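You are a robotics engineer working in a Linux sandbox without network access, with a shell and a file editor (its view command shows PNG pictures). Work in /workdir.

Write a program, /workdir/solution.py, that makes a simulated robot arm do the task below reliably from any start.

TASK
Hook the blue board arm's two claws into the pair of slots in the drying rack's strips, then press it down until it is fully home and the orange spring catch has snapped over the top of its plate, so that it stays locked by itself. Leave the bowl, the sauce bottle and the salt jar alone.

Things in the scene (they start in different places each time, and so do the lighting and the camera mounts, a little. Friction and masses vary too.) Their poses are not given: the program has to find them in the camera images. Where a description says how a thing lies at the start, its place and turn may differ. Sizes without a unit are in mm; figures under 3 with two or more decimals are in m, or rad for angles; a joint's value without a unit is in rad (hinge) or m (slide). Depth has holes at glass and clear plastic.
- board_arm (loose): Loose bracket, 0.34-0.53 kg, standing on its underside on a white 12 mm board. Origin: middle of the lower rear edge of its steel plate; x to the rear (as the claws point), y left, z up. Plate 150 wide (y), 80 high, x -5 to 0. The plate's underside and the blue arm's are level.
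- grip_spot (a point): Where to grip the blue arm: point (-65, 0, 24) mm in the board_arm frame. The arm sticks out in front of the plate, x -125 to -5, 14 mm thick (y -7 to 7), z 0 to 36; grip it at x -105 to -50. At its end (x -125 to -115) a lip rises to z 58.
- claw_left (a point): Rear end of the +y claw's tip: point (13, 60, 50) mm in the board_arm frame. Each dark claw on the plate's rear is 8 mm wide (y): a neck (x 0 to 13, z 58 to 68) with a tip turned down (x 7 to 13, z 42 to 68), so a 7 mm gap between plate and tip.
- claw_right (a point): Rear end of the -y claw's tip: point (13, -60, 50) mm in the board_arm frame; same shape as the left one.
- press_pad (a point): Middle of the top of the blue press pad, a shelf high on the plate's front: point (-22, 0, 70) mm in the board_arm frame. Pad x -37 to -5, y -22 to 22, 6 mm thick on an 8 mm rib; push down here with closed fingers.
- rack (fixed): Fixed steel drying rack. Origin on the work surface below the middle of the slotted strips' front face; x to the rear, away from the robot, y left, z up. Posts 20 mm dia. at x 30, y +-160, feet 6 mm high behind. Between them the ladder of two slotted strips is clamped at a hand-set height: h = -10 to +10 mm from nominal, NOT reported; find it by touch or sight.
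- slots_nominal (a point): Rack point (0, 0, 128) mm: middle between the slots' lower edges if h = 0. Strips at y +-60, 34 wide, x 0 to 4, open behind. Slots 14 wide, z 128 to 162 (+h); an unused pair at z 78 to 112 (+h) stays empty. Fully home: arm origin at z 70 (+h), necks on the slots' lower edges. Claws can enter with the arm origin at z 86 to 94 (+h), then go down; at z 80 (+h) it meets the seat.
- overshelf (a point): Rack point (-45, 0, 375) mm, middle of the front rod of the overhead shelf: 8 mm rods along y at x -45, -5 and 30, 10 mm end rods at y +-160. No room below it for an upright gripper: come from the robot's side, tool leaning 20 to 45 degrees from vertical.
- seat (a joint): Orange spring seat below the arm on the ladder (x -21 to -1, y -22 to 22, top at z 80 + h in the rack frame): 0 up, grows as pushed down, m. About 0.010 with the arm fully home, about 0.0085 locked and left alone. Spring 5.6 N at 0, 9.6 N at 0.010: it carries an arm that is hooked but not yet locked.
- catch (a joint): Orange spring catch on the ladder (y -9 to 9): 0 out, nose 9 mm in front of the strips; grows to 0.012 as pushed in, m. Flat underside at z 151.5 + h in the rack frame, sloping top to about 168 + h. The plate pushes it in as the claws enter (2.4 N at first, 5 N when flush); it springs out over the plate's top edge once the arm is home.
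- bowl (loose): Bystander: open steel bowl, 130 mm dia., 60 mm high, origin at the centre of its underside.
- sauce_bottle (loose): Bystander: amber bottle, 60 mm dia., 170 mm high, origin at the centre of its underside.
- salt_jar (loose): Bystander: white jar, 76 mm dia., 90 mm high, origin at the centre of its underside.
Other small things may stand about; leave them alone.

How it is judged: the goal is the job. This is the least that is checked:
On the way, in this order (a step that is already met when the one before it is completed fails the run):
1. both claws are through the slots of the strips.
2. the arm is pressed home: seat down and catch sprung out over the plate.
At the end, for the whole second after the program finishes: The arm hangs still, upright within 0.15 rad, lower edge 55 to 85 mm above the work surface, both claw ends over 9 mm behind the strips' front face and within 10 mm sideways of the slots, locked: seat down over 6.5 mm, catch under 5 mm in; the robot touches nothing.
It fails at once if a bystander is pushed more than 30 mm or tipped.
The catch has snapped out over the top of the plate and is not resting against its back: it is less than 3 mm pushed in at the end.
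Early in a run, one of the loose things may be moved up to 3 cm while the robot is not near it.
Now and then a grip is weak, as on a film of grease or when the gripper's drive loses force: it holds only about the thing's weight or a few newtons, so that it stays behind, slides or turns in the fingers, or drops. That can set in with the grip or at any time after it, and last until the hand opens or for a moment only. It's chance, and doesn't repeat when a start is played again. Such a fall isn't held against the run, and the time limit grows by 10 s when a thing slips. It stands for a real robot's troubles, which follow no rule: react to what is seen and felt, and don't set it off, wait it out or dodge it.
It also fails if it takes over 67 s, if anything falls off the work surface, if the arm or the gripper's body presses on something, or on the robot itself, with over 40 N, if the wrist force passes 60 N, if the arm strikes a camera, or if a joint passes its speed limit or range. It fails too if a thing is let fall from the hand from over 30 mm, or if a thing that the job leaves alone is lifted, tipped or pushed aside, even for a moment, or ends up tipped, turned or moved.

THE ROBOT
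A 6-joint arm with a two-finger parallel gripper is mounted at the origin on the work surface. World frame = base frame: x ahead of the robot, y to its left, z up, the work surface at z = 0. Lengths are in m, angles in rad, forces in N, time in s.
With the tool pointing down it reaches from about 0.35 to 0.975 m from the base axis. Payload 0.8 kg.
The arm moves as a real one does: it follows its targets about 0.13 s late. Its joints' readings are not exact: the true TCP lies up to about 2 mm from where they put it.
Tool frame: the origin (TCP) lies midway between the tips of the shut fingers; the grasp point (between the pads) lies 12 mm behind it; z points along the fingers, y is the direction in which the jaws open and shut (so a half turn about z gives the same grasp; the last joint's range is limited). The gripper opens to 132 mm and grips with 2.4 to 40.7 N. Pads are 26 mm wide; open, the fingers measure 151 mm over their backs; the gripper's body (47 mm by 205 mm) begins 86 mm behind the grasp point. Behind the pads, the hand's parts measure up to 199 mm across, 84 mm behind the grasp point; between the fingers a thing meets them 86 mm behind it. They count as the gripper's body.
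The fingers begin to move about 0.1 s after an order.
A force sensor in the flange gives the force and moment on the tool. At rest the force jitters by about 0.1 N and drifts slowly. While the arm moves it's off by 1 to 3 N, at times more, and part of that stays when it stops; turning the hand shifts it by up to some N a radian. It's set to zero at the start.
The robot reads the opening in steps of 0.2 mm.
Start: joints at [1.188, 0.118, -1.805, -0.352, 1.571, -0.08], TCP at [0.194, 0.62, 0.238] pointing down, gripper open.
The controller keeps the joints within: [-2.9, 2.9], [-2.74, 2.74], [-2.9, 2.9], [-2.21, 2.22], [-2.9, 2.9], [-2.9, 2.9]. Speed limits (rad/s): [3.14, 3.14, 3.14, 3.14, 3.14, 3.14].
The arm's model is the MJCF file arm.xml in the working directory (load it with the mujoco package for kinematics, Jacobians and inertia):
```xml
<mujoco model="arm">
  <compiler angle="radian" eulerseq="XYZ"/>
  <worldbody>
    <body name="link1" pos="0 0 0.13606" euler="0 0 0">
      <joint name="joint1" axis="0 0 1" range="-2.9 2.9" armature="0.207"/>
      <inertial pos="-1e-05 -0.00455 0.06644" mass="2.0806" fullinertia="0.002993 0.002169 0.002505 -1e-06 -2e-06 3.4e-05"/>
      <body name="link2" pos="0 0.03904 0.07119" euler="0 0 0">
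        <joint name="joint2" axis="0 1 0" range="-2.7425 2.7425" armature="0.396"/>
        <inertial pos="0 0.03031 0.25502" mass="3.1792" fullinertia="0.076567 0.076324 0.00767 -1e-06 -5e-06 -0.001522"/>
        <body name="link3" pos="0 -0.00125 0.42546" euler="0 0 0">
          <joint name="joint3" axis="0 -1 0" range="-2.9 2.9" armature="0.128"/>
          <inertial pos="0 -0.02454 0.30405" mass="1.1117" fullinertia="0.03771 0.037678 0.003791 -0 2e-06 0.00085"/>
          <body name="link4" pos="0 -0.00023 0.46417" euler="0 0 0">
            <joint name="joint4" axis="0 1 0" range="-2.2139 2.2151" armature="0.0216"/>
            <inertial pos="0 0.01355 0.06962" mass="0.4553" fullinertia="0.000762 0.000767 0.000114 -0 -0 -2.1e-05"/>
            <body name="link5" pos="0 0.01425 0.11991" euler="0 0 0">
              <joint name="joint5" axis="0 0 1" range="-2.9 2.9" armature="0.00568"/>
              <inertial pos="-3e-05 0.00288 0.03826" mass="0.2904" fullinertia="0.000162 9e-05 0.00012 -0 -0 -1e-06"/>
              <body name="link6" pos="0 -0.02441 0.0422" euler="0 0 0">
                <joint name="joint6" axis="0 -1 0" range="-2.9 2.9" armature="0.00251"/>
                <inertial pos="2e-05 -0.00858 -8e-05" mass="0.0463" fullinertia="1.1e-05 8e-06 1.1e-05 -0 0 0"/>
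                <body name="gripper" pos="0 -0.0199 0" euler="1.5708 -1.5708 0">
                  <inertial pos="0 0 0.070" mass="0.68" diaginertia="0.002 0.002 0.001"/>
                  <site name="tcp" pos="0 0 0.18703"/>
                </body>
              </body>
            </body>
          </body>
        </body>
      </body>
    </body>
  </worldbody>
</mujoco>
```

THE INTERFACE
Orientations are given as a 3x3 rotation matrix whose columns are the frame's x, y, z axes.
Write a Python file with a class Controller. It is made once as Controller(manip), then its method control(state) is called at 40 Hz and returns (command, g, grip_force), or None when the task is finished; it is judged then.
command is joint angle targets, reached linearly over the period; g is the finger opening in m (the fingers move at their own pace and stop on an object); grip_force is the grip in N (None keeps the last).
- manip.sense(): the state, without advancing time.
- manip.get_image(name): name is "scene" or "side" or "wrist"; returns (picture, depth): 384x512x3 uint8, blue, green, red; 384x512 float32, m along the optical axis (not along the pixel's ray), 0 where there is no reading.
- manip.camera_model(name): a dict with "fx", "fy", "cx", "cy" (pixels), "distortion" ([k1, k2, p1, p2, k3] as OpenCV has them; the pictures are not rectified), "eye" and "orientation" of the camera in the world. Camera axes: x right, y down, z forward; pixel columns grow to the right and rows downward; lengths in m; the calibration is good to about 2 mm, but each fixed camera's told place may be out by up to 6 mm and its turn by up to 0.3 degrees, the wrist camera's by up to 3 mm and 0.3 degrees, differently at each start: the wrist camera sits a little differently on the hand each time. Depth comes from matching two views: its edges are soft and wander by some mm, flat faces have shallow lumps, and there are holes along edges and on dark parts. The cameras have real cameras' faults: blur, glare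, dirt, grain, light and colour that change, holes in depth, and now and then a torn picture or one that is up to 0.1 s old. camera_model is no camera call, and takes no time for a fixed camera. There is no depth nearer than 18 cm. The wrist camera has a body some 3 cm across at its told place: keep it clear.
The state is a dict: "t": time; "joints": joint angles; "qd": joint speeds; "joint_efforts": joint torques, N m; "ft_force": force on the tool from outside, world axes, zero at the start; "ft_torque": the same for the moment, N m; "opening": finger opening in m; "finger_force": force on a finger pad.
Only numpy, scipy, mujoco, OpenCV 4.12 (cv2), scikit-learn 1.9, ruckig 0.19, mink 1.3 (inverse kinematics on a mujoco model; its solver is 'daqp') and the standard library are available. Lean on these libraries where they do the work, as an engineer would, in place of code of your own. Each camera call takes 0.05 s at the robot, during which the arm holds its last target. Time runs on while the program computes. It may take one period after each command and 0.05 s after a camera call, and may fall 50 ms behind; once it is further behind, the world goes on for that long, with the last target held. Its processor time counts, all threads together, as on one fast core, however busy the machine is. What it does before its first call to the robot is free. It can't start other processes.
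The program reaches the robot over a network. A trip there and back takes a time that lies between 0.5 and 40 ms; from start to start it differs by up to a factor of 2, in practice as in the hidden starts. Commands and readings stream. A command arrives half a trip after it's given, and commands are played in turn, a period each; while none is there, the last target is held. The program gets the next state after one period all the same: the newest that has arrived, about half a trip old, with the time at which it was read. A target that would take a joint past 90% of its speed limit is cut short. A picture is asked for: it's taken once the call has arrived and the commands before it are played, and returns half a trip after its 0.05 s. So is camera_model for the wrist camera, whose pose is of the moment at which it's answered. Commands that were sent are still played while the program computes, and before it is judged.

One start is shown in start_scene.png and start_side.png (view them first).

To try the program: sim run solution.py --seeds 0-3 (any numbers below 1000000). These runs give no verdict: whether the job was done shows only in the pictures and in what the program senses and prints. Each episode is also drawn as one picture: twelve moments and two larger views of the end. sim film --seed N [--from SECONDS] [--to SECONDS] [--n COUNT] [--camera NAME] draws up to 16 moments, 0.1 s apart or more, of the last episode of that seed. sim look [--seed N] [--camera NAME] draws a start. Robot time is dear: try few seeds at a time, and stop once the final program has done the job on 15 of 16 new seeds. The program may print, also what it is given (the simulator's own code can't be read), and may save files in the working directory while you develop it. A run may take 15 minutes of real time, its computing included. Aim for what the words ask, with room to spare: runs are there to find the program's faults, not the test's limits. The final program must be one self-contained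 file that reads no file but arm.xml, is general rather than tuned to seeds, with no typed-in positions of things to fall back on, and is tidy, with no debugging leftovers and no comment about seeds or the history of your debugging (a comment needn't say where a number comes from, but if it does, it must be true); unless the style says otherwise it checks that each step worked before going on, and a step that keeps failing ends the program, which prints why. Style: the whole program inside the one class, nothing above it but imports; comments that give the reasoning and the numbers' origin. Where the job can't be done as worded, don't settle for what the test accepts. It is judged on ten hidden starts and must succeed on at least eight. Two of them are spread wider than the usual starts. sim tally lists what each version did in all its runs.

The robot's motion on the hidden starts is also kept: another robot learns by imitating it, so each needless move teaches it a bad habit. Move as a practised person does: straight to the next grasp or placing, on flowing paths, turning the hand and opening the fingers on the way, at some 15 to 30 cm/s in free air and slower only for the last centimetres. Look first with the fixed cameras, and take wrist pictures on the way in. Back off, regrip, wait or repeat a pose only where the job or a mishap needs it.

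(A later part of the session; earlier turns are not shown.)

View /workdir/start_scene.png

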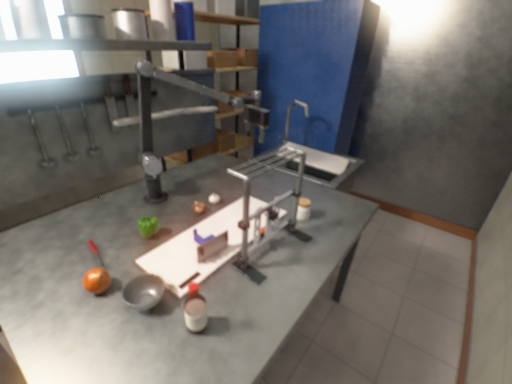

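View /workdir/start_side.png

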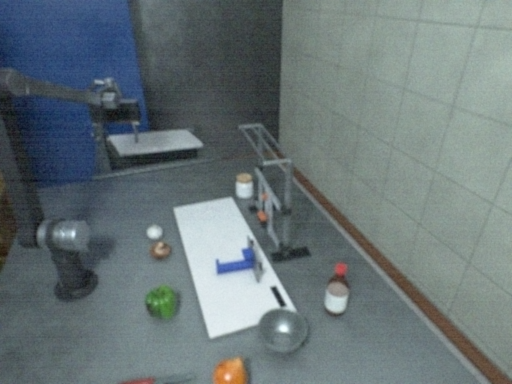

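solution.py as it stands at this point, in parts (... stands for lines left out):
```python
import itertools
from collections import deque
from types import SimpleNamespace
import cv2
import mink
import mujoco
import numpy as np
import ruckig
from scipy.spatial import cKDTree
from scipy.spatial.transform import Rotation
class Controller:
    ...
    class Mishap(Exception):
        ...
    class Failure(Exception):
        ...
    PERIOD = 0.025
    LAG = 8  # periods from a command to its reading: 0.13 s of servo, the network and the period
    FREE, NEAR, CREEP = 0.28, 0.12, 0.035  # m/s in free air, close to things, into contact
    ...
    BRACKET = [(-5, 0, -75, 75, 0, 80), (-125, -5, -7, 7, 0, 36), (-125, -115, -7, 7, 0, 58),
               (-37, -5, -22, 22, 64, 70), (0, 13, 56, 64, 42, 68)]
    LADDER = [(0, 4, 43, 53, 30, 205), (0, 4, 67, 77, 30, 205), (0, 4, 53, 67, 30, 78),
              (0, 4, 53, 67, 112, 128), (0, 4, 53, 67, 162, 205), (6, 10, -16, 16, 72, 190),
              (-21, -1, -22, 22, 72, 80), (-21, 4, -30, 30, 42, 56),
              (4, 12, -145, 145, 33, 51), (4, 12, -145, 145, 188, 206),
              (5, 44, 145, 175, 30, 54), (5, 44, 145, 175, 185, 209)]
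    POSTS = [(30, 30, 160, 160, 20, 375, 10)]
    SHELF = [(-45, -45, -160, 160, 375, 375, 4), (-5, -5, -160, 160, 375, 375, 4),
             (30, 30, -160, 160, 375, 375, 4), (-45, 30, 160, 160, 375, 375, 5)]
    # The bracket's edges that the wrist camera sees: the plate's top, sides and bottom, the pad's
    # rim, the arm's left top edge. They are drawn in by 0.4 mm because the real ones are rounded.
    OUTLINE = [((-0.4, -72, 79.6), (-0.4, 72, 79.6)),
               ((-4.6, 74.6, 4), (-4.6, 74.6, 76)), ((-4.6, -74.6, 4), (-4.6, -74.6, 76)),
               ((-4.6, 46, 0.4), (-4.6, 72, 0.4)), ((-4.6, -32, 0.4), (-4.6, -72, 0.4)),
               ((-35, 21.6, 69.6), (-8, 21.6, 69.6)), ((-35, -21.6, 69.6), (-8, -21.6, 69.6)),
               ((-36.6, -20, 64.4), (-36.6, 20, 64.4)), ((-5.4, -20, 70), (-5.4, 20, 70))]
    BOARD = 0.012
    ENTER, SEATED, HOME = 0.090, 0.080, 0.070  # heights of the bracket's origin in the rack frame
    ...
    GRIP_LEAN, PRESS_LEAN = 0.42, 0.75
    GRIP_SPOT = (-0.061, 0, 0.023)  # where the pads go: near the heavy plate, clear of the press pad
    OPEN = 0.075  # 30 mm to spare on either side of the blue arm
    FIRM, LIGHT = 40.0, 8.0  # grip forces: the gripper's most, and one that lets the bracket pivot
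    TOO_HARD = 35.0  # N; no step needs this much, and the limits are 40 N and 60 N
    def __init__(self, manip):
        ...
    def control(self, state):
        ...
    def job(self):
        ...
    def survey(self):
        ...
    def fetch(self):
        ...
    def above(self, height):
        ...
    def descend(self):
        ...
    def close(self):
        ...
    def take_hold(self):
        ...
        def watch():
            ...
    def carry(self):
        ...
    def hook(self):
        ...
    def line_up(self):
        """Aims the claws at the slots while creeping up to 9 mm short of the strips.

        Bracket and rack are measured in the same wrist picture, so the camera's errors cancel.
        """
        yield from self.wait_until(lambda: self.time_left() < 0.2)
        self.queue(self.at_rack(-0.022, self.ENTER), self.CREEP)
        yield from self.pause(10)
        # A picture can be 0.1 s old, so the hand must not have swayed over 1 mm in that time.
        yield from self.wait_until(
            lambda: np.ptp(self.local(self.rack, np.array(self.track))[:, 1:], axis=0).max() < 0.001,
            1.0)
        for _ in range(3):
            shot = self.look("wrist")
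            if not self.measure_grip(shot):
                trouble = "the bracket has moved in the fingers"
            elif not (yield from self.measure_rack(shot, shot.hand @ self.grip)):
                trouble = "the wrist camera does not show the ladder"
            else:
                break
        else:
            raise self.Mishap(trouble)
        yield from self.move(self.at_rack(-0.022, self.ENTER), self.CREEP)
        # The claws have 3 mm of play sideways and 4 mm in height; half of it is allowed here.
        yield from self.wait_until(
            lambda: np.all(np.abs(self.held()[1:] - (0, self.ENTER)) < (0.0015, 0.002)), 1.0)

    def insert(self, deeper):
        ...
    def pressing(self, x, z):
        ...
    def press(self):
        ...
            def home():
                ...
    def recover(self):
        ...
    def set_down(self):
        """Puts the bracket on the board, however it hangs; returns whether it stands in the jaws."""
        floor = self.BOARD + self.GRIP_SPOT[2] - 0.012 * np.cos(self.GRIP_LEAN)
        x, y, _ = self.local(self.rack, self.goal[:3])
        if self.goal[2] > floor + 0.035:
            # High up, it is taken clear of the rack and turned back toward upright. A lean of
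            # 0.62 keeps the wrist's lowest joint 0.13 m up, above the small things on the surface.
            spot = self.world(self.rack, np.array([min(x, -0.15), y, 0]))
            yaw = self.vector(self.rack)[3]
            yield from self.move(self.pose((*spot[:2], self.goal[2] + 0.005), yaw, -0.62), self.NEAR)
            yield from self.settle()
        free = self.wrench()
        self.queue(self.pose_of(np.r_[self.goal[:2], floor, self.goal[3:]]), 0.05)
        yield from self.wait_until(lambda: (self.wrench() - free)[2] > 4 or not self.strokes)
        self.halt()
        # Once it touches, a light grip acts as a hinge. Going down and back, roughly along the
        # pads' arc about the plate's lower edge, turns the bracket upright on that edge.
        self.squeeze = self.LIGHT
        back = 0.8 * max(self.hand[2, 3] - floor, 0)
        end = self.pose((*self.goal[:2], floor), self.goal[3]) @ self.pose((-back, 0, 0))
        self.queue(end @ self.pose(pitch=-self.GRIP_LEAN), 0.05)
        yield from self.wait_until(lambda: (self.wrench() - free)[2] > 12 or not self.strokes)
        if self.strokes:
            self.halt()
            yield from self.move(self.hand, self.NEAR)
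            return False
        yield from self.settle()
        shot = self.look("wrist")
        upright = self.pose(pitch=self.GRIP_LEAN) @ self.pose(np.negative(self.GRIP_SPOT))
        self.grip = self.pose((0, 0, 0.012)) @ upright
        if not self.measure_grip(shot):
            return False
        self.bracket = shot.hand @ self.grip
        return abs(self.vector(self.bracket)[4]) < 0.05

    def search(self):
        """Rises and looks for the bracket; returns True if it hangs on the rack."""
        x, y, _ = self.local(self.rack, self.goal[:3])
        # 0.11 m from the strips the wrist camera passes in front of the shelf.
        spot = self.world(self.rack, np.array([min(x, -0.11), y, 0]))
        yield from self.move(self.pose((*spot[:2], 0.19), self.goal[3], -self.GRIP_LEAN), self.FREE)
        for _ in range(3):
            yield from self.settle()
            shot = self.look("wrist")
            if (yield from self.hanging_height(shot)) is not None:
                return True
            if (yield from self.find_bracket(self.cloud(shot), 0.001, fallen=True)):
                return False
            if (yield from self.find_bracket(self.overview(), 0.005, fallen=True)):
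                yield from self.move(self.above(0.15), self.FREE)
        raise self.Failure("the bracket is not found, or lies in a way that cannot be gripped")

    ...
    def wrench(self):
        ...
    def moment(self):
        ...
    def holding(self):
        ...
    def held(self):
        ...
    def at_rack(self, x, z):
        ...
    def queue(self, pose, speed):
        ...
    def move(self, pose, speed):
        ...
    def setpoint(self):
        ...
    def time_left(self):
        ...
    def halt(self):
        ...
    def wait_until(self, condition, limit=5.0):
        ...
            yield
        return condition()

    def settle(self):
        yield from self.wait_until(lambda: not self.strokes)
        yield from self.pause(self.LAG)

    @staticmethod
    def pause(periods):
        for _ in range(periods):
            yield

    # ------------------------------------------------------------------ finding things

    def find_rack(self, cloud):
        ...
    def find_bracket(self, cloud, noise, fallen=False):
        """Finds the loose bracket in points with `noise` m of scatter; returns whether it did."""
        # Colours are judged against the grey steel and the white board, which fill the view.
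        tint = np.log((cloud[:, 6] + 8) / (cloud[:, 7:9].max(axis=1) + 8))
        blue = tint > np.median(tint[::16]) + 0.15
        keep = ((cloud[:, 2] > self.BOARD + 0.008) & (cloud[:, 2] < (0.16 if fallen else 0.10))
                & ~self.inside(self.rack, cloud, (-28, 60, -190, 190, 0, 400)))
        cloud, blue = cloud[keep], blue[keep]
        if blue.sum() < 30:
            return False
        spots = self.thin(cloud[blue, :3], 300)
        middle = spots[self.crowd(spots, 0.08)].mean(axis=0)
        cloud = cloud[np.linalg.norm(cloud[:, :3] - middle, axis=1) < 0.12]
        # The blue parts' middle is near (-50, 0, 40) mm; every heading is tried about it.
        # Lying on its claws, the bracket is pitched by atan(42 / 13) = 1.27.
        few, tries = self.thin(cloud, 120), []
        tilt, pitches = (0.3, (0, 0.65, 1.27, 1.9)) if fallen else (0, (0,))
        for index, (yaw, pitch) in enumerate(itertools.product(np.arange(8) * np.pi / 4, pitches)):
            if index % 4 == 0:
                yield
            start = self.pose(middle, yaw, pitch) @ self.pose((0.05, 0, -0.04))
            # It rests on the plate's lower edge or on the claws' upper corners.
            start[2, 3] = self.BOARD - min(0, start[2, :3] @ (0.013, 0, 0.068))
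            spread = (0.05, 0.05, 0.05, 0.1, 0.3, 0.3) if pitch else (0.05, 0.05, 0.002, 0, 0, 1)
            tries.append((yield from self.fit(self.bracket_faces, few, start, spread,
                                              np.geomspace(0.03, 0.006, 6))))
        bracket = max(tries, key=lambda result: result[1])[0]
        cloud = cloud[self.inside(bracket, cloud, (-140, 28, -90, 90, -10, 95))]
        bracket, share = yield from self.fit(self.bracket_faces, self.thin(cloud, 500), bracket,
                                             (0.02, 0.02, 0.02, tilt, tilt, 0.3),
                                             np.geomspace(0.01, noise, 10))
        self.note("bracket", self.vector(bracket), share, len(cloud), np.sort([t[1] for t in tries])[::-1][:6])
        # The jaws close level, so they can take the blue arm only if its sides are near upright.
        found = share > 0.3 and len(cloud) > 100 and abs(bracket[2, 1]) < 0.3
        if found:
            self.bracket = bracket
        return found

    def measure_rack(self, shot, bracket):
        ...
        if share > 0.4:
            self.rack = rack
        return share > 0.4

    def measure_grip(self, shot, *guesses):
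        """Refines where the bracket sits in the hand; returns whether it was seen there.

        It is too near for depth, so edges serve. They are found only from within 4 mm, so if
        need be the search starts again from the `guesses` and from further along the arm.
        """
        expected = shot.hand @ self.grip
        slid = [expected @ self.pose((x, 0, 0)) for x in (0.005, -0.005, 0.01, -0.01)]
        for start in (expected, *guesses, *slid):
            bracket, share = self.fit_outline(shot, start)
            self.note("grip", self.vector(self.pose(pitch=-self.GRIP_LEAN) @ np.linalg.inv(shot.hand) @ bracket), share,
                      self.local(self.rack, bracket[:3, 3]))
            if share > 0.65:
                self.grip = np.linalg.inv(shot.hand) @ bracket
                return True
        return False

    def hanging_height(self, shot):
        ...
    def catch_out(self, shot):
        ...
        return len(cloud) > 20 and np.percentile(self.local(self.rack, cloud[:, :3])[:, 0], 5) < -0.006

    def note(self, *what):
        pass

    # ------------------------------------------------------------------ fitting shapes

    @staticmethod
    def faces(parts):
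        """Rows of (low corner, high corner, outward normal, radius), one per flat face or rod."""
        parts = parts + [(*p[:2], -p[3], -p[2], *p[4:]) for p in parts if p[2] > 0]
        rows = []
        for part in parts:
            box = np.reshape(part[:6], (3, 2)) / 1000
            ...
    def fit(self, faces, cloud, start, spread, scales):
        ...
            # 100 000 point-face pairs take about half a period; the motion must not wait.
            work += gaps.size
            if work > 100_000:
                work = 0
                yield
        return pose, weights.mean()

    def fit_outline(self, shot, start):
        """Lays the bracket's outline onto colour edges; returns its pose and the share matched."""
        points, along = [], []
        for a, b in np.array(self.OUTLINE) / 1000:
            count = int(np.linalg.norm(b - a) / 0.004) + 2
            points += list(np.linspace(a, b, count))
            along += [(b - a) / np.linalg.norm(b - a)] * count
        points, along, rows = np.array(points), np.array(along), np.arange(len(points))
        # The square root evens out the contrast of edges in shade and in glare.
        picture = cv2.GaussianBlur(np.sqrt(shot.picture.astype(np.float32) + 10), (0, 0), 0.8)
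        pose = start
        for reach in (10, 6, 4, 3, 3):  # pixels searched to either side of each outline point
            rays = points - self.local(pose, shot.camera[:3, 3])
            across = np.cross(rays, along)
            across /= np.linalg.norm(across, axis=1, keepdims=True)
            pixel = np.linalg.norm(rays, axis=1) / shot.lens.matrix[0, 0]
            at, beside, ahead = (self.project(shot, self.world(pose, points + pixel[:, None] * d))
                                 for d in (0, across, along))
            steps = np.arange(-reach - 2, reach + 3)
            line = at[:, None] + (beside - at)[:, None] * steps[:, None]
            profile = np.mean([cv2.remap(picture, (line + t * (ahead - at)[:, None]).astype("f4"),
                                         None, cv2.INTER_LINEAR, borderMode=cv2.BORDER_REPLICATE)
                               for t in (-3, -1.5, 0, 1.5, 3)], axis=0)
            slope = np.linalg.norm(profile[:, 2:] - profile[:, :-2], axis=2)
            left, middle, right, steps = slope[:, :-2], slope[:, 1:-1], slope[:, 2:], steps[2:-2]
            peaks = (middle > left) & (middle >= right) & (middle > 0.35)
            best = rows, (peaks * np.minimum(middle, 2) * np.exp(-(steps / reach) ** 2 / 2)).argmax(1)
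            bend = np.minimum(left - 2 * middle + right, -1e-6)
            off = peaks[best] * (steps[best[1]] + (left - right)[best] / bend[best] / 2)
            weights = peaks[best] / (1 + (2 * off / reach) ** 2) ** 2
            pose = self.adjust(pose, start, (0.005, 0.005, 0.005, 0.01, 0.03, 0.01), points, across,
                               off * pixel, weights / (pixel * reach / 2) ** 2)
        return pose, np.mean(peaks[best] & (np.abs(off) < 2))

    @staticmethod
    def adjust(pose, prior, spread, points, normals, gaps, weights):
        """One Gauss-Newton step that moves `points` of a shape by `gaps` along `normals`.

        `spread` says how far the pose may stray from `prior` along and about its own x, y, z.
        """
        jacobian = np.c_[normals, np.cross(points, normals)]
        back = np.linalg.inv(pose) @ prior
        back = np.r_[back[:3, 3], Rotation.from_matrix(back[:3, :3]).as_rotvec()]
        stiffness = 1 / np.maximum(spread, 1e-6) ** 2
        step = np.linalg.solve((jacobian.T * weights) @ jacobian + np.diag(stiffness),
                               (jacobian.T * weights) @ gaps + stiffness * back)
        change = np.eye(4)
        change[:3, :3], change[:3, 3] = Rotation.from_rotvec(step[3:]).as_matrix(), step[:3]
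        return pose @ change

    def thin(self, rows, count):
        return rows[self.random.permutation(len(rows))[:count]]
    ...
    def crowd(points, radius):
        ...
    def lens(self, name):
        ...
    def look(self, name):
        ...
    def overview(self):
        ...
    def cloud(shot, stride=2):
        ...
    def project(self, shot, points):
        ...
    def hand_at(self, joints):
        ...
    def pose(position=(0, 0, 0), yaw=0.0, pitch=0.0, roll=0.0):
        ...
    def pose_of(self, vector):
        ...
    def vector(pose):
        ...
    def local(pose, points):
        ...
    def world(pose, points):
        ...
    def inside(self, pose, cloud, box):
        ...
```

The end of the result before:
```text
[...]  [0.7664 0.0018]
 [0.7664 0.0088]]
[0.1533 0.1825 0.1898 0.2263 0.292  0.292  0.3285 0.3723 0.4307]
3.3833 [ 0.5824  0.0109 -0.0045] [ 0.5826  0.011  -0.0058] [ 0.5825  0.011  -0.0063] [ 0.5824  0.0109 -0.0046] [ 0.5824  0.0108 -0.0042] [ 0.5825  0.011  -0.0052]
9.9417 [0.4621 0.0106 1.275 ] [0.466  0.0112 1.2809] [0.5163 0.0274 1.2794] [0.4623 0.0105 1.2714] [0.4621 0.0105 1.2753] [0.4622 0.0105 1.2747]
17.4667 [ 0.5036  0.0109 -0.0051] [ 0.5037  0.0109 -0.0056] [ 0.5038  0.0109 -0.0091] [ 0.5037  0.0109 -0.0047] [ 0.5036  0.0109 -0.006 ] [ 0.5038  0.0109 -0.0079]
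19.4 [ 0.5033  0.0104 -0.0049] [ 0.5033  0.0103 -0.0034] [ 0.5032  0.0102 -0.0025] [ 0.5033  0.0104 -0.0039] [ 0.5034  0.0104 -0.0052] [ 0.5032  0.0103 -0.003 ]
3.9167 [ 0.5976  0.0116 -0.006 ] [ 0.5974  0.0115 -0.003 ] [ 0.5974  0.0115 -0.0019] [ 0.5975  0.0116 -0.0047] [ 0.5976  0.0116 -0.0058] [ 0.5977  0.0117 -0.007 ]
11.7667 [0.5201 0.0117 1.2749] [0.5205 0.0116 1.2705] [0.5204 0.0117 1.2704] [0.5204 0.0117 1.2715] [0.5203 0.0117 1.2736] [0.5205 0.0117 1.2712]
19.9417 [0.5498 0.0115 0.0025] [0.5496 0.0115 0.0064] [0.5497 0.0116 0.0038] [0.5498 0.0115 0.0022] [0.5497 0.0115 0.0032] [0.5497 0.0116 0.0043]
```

```bash
cd /workdir; python - <<'E'
s=open('solution.py').read()
def rep(a,b):
    global s
    assert s.count(a)==1,a
    s=s.replace(a,b)
def between(a,b,new):
    global s
    i=s.index(a);j=s.index(b,i);s=s[:i]+new+s[j:]
between("    # The bracket's edges that","    BOARD =",'''    # The bracket's edges that the wrist camera sees, as pairs of ends in mm. They are drawn in by
    # 0.4 mm because the real ones look rounded.
    PAD_EDGES = [((-35, 21.6, 69.6), (-8, 21.6, 69.6)), ((-35, -21.6, 69.6), (-8, -21.6, 69.6)),
                 ((-36.6, 10, 64.4), (-36.6, 20, 64.4)), ((-36.6, -10, 64.4), (-36.6, -20, 64.4))]
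    PLATE_EDGES = [((-0.4, -72, 79.6), (-0.4, 72, 79.6)), ((-5.4, -20, 70), (-5.4, 20, 70)),
                   ((-4.6, 74.6, 4), (-4.6, 74.6, 76)), ((-4.6, -74.6, 4), (-4.6, -74.6, 76)),
                   ((-4.6, 46, 0.4), (-4.6, 72, 0.4)), ((-4.6, -32, 0.4), (-4.6, -72, 0.4))]

''')
between("    def fit_outline(","    @staticmethod\n    def adjust",'''    def fit_outline(self, shot, start):
        """Lays the bracket's outline onto a picture; returns its pose and the share matched."""
        # The square root evens out the contrast of edges in shade and in glare.
        colour = cv2.GaussianBlur(np.sqrt(shot.picture.astype(np.float32) + 10), (0, 0), 0.8)
        blue = colour[..., 0] - np.maximum(colour[..., 1], colour[..., 2])
        # Steel edges are easily taken for each other, so the pad is found first, by its colour.
        pose, _ = self.fit_edges(shot, 2 * blue, self.PAD_EDGES, start, (0.02, 0.02, 0.01, 0, 0, 0),
                                 (30, 15, 6))
        return self.fit_edges(shot, colour, self.PAD_EDGES + self.PLATE_EDGES, pose,
                              (0.003, 0.003, 0.003, 0.01, 0.05, 0.01), (7, 5, 4, 3))

    def fit_edges(self, shot, picture, edges, start, spread, reaches):
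        """Pulls `edges` onto steps in `picture`, searched for within the shrinking pixel `reaches`."""
        ends = np.array(edges) / 1000
        spans = ends[:, 1] - ends[:, 0]
        lengths = np.linalg.norm(spans, axis=1)
        counts = (lengths / 0.004).astype(int) + 2
        points = np.vstack([np.linspace(a, b, count) for (a, b), count in zip(ends, counts)])
        along = np.repeat(spans / lengths[:, None], counts, axis=0)
        pose = start
        for reach in reaches:
            rays = points - self.local(pose, shot.camera[:3, 3])
            across = np.cross(rays, along)
            across /= np.linalg.norm(across, axis=1, keepdims=True)
            pixel = np.linalg.norm(rays, axis=1) / shot.lens.matrix[0, 0]
            at, beside, ahead = (self.project(shot, self.world(pose, points + pixel[:, None] * d))
                                 for d in (0, across, along))
            # Each point's profile across its edge is averaged over 6 pixels along it.
            steps = np.arange(-reach - 2, reach + 3)
            line = at[:, None] + (beside - at)[:, None] * steps[:, None]
            profile = np.mean([cv2.remap(picture, (line + t * (ahead - at)[:, None]).astype("f4"),
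                                         None, cv2.INTER_LINEAR, borderMode=cv2.BORDER_REPLICATE)
                               for t in (-3, -1.5, 0, 1.5, 3)], axis=0)
            slope = np.linalg.norm(np.atleast_3d(profile[:, 2:] - profile[:, :-2]), axis=2)
            left, middle, right, steps = slope[:, :-2], slope[:, 1:-1], slope[:, 2:], steps[2:-2]
            # Strong, near peaks of the slope are preferred; a parabola gives the part of a pixel.
            peaks = (middle > left) & (middle >= right) & (middle > 0.35)
            merit = peaks * np.minimum(middle, 2) * np.exp(-(steps / reach) ** 2 / 2)
            best = np.arange(len(points)), merit.argmax(axis=1)
            bend = np.minimum(left - 2 * middle + right, -1e-6)
            off = peaks[best] * (steps[best[1]] + (left - right)[best] / bend[best] / 2)
            weights = peaks[best] / (1 + (2 * off / reach) ** 2) ** 2
            pose = self.adjust(pose, start, spread, points, across, off * pixel,
                               weights / (pixel * reach / 2) ** 2)
        return pose, np.mean(peaks[best] & (np.abs(off) < 2))

''')
open('solution.py','w').write(s)
E
python dev/t5.py | head -18
```

```text
470 [0.7594 0.8647 0.9398] 50 [0.7519 0.8353 0.8877 0.9098]
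[[0.9098 0.0012]
 [0.8647 0.0018]
 [0.8571 0.002 ]
 [0.8496 0.0018]
 [0.8421 0.0031]
 [0.8346 0.0017]
 [0.8271 0.0018]
 [0.8195 0.0018]
 [0.812  0.0019]
 [0.812  0.0013]
 [0.812  0.0012]
 [0.7895 0.0012]
 [0.7895 0.0047]
 [0.782  0.002 ]
 [0.782  0.0016]]
[0.1429 0.1955 0.2105 0.218  0.2331 0.2932 0.3609 0.3684 0.5038]
3.3833 [ 0.5824  0.0109 -0.0045] [ 0.5826  0.011  -0.0058] [ 0.5825  0.011  -0.0063] [ 0.5824  0.0109 -0.0046] [ 0.5824  0.0108 -0.0042] [ 0.5825  0.011  -0.0052]
```

```bash
cd /workdir; python - <<'E'
s=open('solution.py').read()
def rep(a,b):
    global s
    assert s.count(a)==1,a
    s=s.replace(a,b)
def between(a,b,new):
    global s
    i=s.index(a);j=s.index(b,i);s=s[:i]+new+s[j:]
rep("(7, 5, 4, 3))","(8, 7, 5, 4, 3, 3))")
between("        bracket = max(tries,","        # The jaws close level",'''        # On its claws the bracket looks much the same turned about, so several tries are refined.
        tries.sort(key=lambda result: -result[1])
        many, refined = self.thin(cloud, 500), []
        for start, _ in tries[:6 if fallen else 1]:
            refined.append((yield from self.fit(self.bracket_faces, many, start,
                                                (0.02, 0.02, 0.02, tilt, tilt, 0.3),
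                                                np.geomspace(0.01, noise, 10))))
        bracket = max(refined, key=lambda result: result[1])[0]
        cloud = cloud[self.inside(bracket, cloud, (-140, 28, -90, 90, -10, 95))]
        bracket, share = yield from self.fit(self.bracket_faces, self.thin(cloud, 500), bracket,
                                             (0.02, 0.02, 0.02, tilt, tilt, 0.3), (noise,) * 3)
        self.note("bracket", self.vector(bracket), share, len(cloud), np.sort([t[1] for t in tries])[::-1][:6])
''')
between("        It is too near for depth","            bracket, share = self.fit_outline",'''        It is too near for depth, so edges serve. Failing the known grip, the search starts
        again from the poses in `guesses`.
        """
        for start in (shot.hand @ self.grip, *guesses):
''')
rep("if share > 0.65:","if share > 0.7:")
between("        # Once it touches, a light grip","    def search(",'''        # Once it touches, a light grip acts as a hinge. Going back and then down, roughly along
        # the pads' arc about the edge it rests on, turns the bracket toward upright.
        self.squeeze = self.LIGHT
        touch = self.pose(self.hand[:3, 3], self.goal[3])
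        height = max(self.hand[2, 3] - floor, 0)
        yield from self.move(touch @ self.pose((-0.45 * height, 0, -0.15 * height),
                                               pitch=self.goal[4]), 0.06)
        # Aiming 3 mm low makes up for the arm's give.
        self.queue(touch @ self.pose((-0.85 * height, 0, -height - 0.003), pitch=-self.GRIP_LEAN),
                   0.06)
        yield from self.pause(self.LAG)
        yield from self.wait_until(lambda: (self.wrench() - free)[2] > 15 or not self.strokes)
        if self.strokes:
            self.halt()
            yield from self.move(self.hand, self.NEAR)
            return False
        yield from self.settle()
        shot = self.look("wrist")
        upright = self.pose(pitch=self.GRIP_LEAN) @ self.pose(np.negative(self.GRIP_SPOT))
        self.grip = self.pose((0, 0, 0.012)) @ upright
        if not self.measure_grip(shot):
            return False
        # Let go, it settles level about the plate's lower edge.
        *origin, yaw, pitch, _ = self.vector(shot.hand @ self.grip)
        self.bracket = self.pose(origin, yaw)
        return abs(pitch) < 0.1 and abs(self.local(self.bracket, self.hand[:3, 3])[0] + 0.06) < 0.012

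''')
rep('''        self.queue(self.at_rack(-0.022, self.ENTER), self.CREEP)
        yield from self.pause(10)''','''        self.queue(self.at_rack(-0.035, self.ENTER), self.CREEP)
        yield from self.pause(10)''')
open('solution.py','w').write(s)
E
python dev/t5.py; python dev/mk.py; sim run dev/run.py --seeds 10-15
```

```text
483 [0.7744 0.8647 0.9474] 37 [0.6391 0.8135 0.8367 0.8421]
[[0.8421 0.003 ]
 [0.8271 0.0019]
 [0.8271 0.0019]
 [0.8271 0.0018]
 [0.8045 0.0012]
 [0.8045 0.0025]
 [0.797  0.0013]
 [0.782  0.0015]
 [0.782  0.0015]
 [0.7744 0.0047]
 [0.7594 0.0029]
 [0.7594 0.0023]
 [0.7519 0.0019]
 [0.7519 0.0045]
 [0.7519 0.0038]]
[0.1504 0.1955 0.2105 0.2256 0.2406 0.2707 0.3835 0.391  0.5263]
3.3833 [ 0.5824  0.0109 -0.0048] [ 0.5824  0.0109 -0.0048] [ 0.5825  0.0109 -0.0061] [ 0.5825  0.0109 -0.0057] [ 0.5825  0.0109 -0.0064] [ 0.5825  0.0109 -0.0044]
9.9417 [0.4621 0.0105 1.2751] [0.462  0.0105 1.2747] [0.4625 0.0104 1.2736] [0.4623 0.0105 1.2715] [0.4625 0.0104 1.2717] [0.4621 0.0104 1.2747]
17.4667 [ 0.5036  0.0108 -0.005 ] [ 0.5038  0.011  -0.0077] [ 0.5037  0.0109 -0.0061] [ 0.5035  0.0109 -0.0051] [ 0.5038  0.0109 -0.0068] [ 0.5038  0.011  -0.0083]
19.4 [ 0.5032  0.0103 -0.0032] [ 0.5032  0.0103 -0.0013] [ 0.5034  0.0103 -0.0043] [ 0.5032  0.0103 -0.0016] [ 0.5032  0.0104 -0.0028] [ 0.5033  0.0103 -0.0036]
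3.9167 [ 0.5976  0.0116 -0.0058] [ 0.5975  0.0116 -0.0039] [ 0.5976  0.0116 -0.0053] [ 0.5976  0.0116 -0.0064] [ 0.5976  0.0116 -0.0062] [ 0.5976  0.0116 -0.0047]
11.7667 [0.5204 0.0117 1.2725] [0.52   0.0116 1.2722] [0.5207 0.0118 1.274 ] [0.5202 0.0116 1.2716] [0.5203 0.0116 1.2717] [0.5204 0.0117 1.2726]
19.9417 [0.5498 0.0116 0.0023] [0.5497 0.0115 0.0029] [0.5496 0.0115 0.0057] [0.5496 0.0115 0.0047] [0.5497 0.0116 0.0027] [0.5497 0.0115 0.004 ]
seed 10: ran (14.27 s, 0.1 s of it while the program computed)
  peaks (forces smoothed over 0.04 s; joint_speed as a share of its limit): {'wrist_N': 17.77, 'joint_speed': 0.2}
  printed:
    0.39 coarse rack [ 0.7055 -0.0245  0.0065 -0.1391  0.      0.    ] 0.6084
    0.47 bracket [ 0.5121  0.2404  0.0151  0.17   -0.     -0.    ] 0.486 910 [0.5137 0.5018 0.459  0.2107 0.2063 0.1872]
    2.92 bracket [ 0.5095  0.2377  0.0104  0.1617 -0.      0.    ] 0.6524 1867 [0.9235 0.9212 0.8513 0.4595 0.4592 0.401 ]
    4.30 grip [ 0.0553  0.003  -0.0134  0.0006  0.0028  0.0035] 0.9624 [-0.2307  0.2323  0.0046]
    6.48 grip [ 0.0552  0.0032 -0.0136  0.0001  0.0032  0.0066] 0.9248 [-0.0495  0.0058  0.0887]
    6.79 rack [ 0.7024 -0.023   0.0003 -0.1407 -0.      0.    ] 0.7092 2966
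    8.54 grip [ 0.0554  0.0032 -0.0135  0.0007 -0.0038  0.0072] 0.9474 [-0.0002  0.0013  0.0825]
    12.92 rack [ 0.7031 -0.0244  0.002  -0.1383 -0.      0.    ] 0.6485 7863
    12.94 hanging [ 0.0001  0.0025  0.0719 -0.0007 -0.0539  0.013 ] 0.7502 1762
    12.94 nose 759 -0.0089
    12.9 s: hooked and locked.
    key 269448 end 12.9417 mount [ 0.0744 -0.0155  0.1663 -1.5711 -0.0005  2.8767]
seed 11: ran (15.65 s, 0.06 s of it while the program computed)
  peaks (forces smoothed over 0.04 s; joint_speed as a share of its limit): {'wrist_N': 17.45, 'joint_speed': 0.25}
  printed:
    0.33 coarse rack [ 0.6624 -0.0029 -0.0054 -0.1817  0.     -0.    ] 0.5354
    0.40 bracket [ 0.5117 -0.0489  0.0153  0.0336  0.      0.    ] 0.4513 1147 [0.4724 0.4531 0.3701 0.2103 0.21   0.2044]
    3.76 bracket [ 0.5046 -0.0246  0.0091  0.0416 -0.     -0.    ] 0.6549 2213 [0.9346 0.9271 0.9233 0.3716 0.3448 0.2483]
    5.38 grip [ 0.0555  0.0001 -0.0136 -0.0009 -0.0017 -0.0033] 0.9699 [-0.1526 -0.049   0.0156]
    7.39 grip [ 0.0552  0.     -0.0131 -0.002   0.0009 -0.0028] 0.9098 [-0.0362  0.0023  0.0904]
    7.70 rack [ 0.6636  0.0013 -0.0094 -0.1914  0.     -0.    ] 0.739 2144
    9.88 grip [ 0.0555 -0.     -0.0132 -0.0021 -0.0071 -0.002 ] 0.8872 [-0.0006  0.0029  0.0821]
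    14.30 rack [ 0.6638  0.0009 -0.0104 -0.1929 -0.     -0.    ] 0.6429 7564
    14.32 hanging [-0.0001  0.0016  0.0715 -0.0011 -0.0507  0.0064] 0.7597 1828
    14.32 nose 736 -0.0089
    14.3 s: hooked and locked.
    key 275494 end 14.325 mount [ 0.0744 -0.0155  0.1663 -1.5711 -0.0005  2.8767]
seed 12: ran (14.75 s, 0.12 s of it while the program computed)
  peaks (forces smoothed over 0.04 s; joint_speed as a share of its limit): {'wrist_N': 13.59, 'joint_speed': 0.34}
  printed:
    0.40 coarse rack [ 0.6858  0.0399  0.0035 -0.1176 -0.     -0.    ] 0.4785
    0.47 bracket [ 0.512   0.1896  0.0126  0.6654 -0.      0.    ] 0.48 812 [0.4839 0.4754 0.3417 0.2303 0.2205 0.2158]
    3.21 bracket [ 0.5054  0.2008  0.0124  0.6443 -0.     -0.    ] 0.6745 2361 [0.9288 0.9252 0.9248 0.4113 0.3744 0.3408]
    4.78 grip [ 0.0552  0.0013 -0.0089 -0.0036  0.002   0.0052] 0.9098 [-0.2     0.1387  0.0115]
    6.57 grip [ 0.0554  0.0017 -0.0097 -0.0057 -0.0008  0.0037] 0.8872 [-0.0497  0.0044  0.088 ]
    6.87 rack [ 0.6864  0.0424  0.0076 -0.1142 -0.      0.    ] 0.7023 3194
    8.79 grip [ 0.0552  0.0014 -0.0085 -0.0034 -0.002   0.0096] 0.9549 [-0.0009  0.002   0.0831]
    13.40 rack [ 0.6856  0.0424  0.0077 -0.1125 -0.      0.    ] 0.6531 7491
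    13.43 hanging [-0.0001  0.0021  0.0718 -0.0001 -0.0535  0.008 ] 0.7398 1797
    13.43 nose 733 -0.009
    13.4 s: hooked and locked.
    key 276581 end 13.425 mount [ 0.0744 -0.0155  0.1663 -1.5711 -0.0005  2.8767]
seed 13: ran (15.24 s, 0.05 s of it while the program computed)
  peaks (forces smoothed over 0.04 s; joint_speed as a share of its limit): {'wrist_N': 13.49, 'joint_speed': 0.21}
  printed:
    0.35 coarse rack [ 0.7052 -0.0581  0.0006 -0.0956 -0.     -0.    ] 0.6336
    0.42 bracket [ 0.5759  0.2548  0.0103  0.3811 -0.     -0.    ] 0.5167 752 [0.5385 0.5373 0.3995 0.318  0.2661 0.239 ]
    3.04 bracket [ 0.5709  0.226   0.0134  0.3599 -0.     -0.    ] 0.6662 1681 [0.9243 0.9207 0.4799 0.4591 0.403  0.3933]
    4.72 grip [ 0.0556 -0.0006 -0.0103 -0.0025 -0.0076 -0.0038] 0.8271 [-0.1614  0.2694  0.0132]
    7.03 grip [ 0.0552 -0.0008 -0.0095 -0.0026 -0.0029 -0.0044] 0.8722 [-0.0419  0.0003  0.0912]
    7.36 rack [ 0.7064 -0.0576  0.0042 -0.0974 -0.     -0.    ] 0.6849 2440
    9.13 grip [ 0.0553 -0.0009 -0.0092 -0.0029 -0.0098 -0.0068] 0.9248 [-0.0015  0.0001  0.0817]
    13.88 rack [ 0.7056 -0.0572  0.0038 -0.0978 -0.     -0.    ] 0.5945 7566
    13.90 hanging [ 0.0002 -0.0003  0.0715 -0.0008 -0.0549  0.0003] 0.7197 1761
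    13.90 nose 732 -0.0088
    13.9 s: hooked and locked.
    key 282045 end 13.9 mount [ 0.0745 -0.0155  0.1667 -1.5712 -0.0005  2.8775]
seed 14: ran (14.98 s, 0.05 s of it while the program computed)
  peaks (forces smoothed over 0.04 s; joint_speed as a share of its limit): {'wrist_N': 15.53, 'joint_speed': 0.49}
  printed:
    0.34 coarse rack [ 0.6898 -0.0427  0.008   0.1523 -0.     -0.    ] 0.5894
    0.39 bracket [ 0.5022  0.0871  0.0093 -0.41   -0.     -0.    ] 0.5033 726 [0.5199 0.5123 0.2514 0.2214 0.2013 0.2003]
    3.21 bracket [ 0.527   0.0839  0.0112 -0.4164 -0.      0.    ] 0.6773 2447 [0.9623 0.9623 0.7162 0.542  0.4281 0.3718]
    4.86 grip [ 0.0538  0.0008 -0.0113 -0.0009 -0.0079  0.0069] 0.9549 [-0.1428  0.1502  0.0052]
    6.84 grip [ 0.0534  0.0008 -0.0115  0.0023  0.0005  0.0084] 0.9624 [-0.0473 -0.0017  0.0887]
    7.15 rack [ 0.6912 -0.0436  0.0051  0.1408 -0.      0.    ] 0.7183 3292
    9.03 grip [ 0.0536  0.0011 -0.0114  0.0062 -0.0037  0.0112] 0.9398 [-0.0006 -0.0015  0.0818]
    13.62 rack [ 0.6912 -0.0433  0.0048  0.1447 -0.      0.    ] 0.6448 7561
    13.65 hanging [ 0.0001 -0.0005  0.0717  0.0009 -0.0544 -0.0006] 0.751 1884
    13.65 nose 714 -0.0089
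    13.7 s: hooked and locked.
    key 252069 end 13.65 mount [ 0.0744 -0.0155  0.1663 -1.5711 -0.0005  2.8767]
seed 15: ran (15.36 s)
  peaks (forces smoothed over 0.04 s; joint_speed as a share of its limit): {'wrist_N': 13.66, 'joint_speed': 0.22}
  printed:
    0.28 coarse rack [ 0.7039  0.0059  0.003  -0.1869  0.      0.    ] 0.6059
    0.36 bracket [ 0.5831  0.0713  0.0093 -0.0973 -0.     -0.    ] 0.542 548 [0.5878 0.5829 0.5646 0.3138 0.306  0.2974]
    3.42 bracket [ 0.5815  0.0779  0.0141 -0.0807  0.      0.    ] 0.6559 2198 [0.9169 0.9147 0.8786 0.4265 0.4255 0.4062]
    4.77 grip [ 0.0556  0.004  -0.0109 -0.      0.0026  0.0055] 0.9023 [-0.1339  0.0482  0.0105]
    7.17 grip [ 0.0552  0.0043 -0.0101  0.0008  0.0075  0.0105] 0.8797 [-0.0358  0.0019  0.0904]
    7.48 rack [ 0.7036  0.0111  0.0058 -0.1829  0.      0.    ] 0.7258 1795
    9.36 grip [ 0.0556  0.0047 -0.0099  0.0019  0.0027  0.0176] 0.8346 [-0.0002  0.002   0.0823]
    14.00 rack [ 0.7028  0.0113  0.0062 -0.1813  0.      0.    ] 0.654 7533
    14.03 hanging [-0.0003  0.0012  0.0718 -0.0002 -0.0498  0.008 ] 0.7378 1983
    14.03 nose 713 -0.0087
    14.0 s: hooked and locked.
    key 278827 end 14.025 mount [ 0.0744 -0.0155  0.1663 -1.5711 -0.0005  2.8767]
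seed 10 drawn, picture: /workdir/pics/film_20_10.png
seed 11 drawn, picture: /workdir/pics/film_20_11.png
seed 12 drawn, picture: /workdir/pics/film_20_12.png
seed 13 drawn, picture: /workdir/pics/film_20_13.png
seed 14 drawn, picture: /workdir/pics/film_20_14.png
seed 15 drawn, picture: /workdir/pics/film_20_15.png
6 run
```

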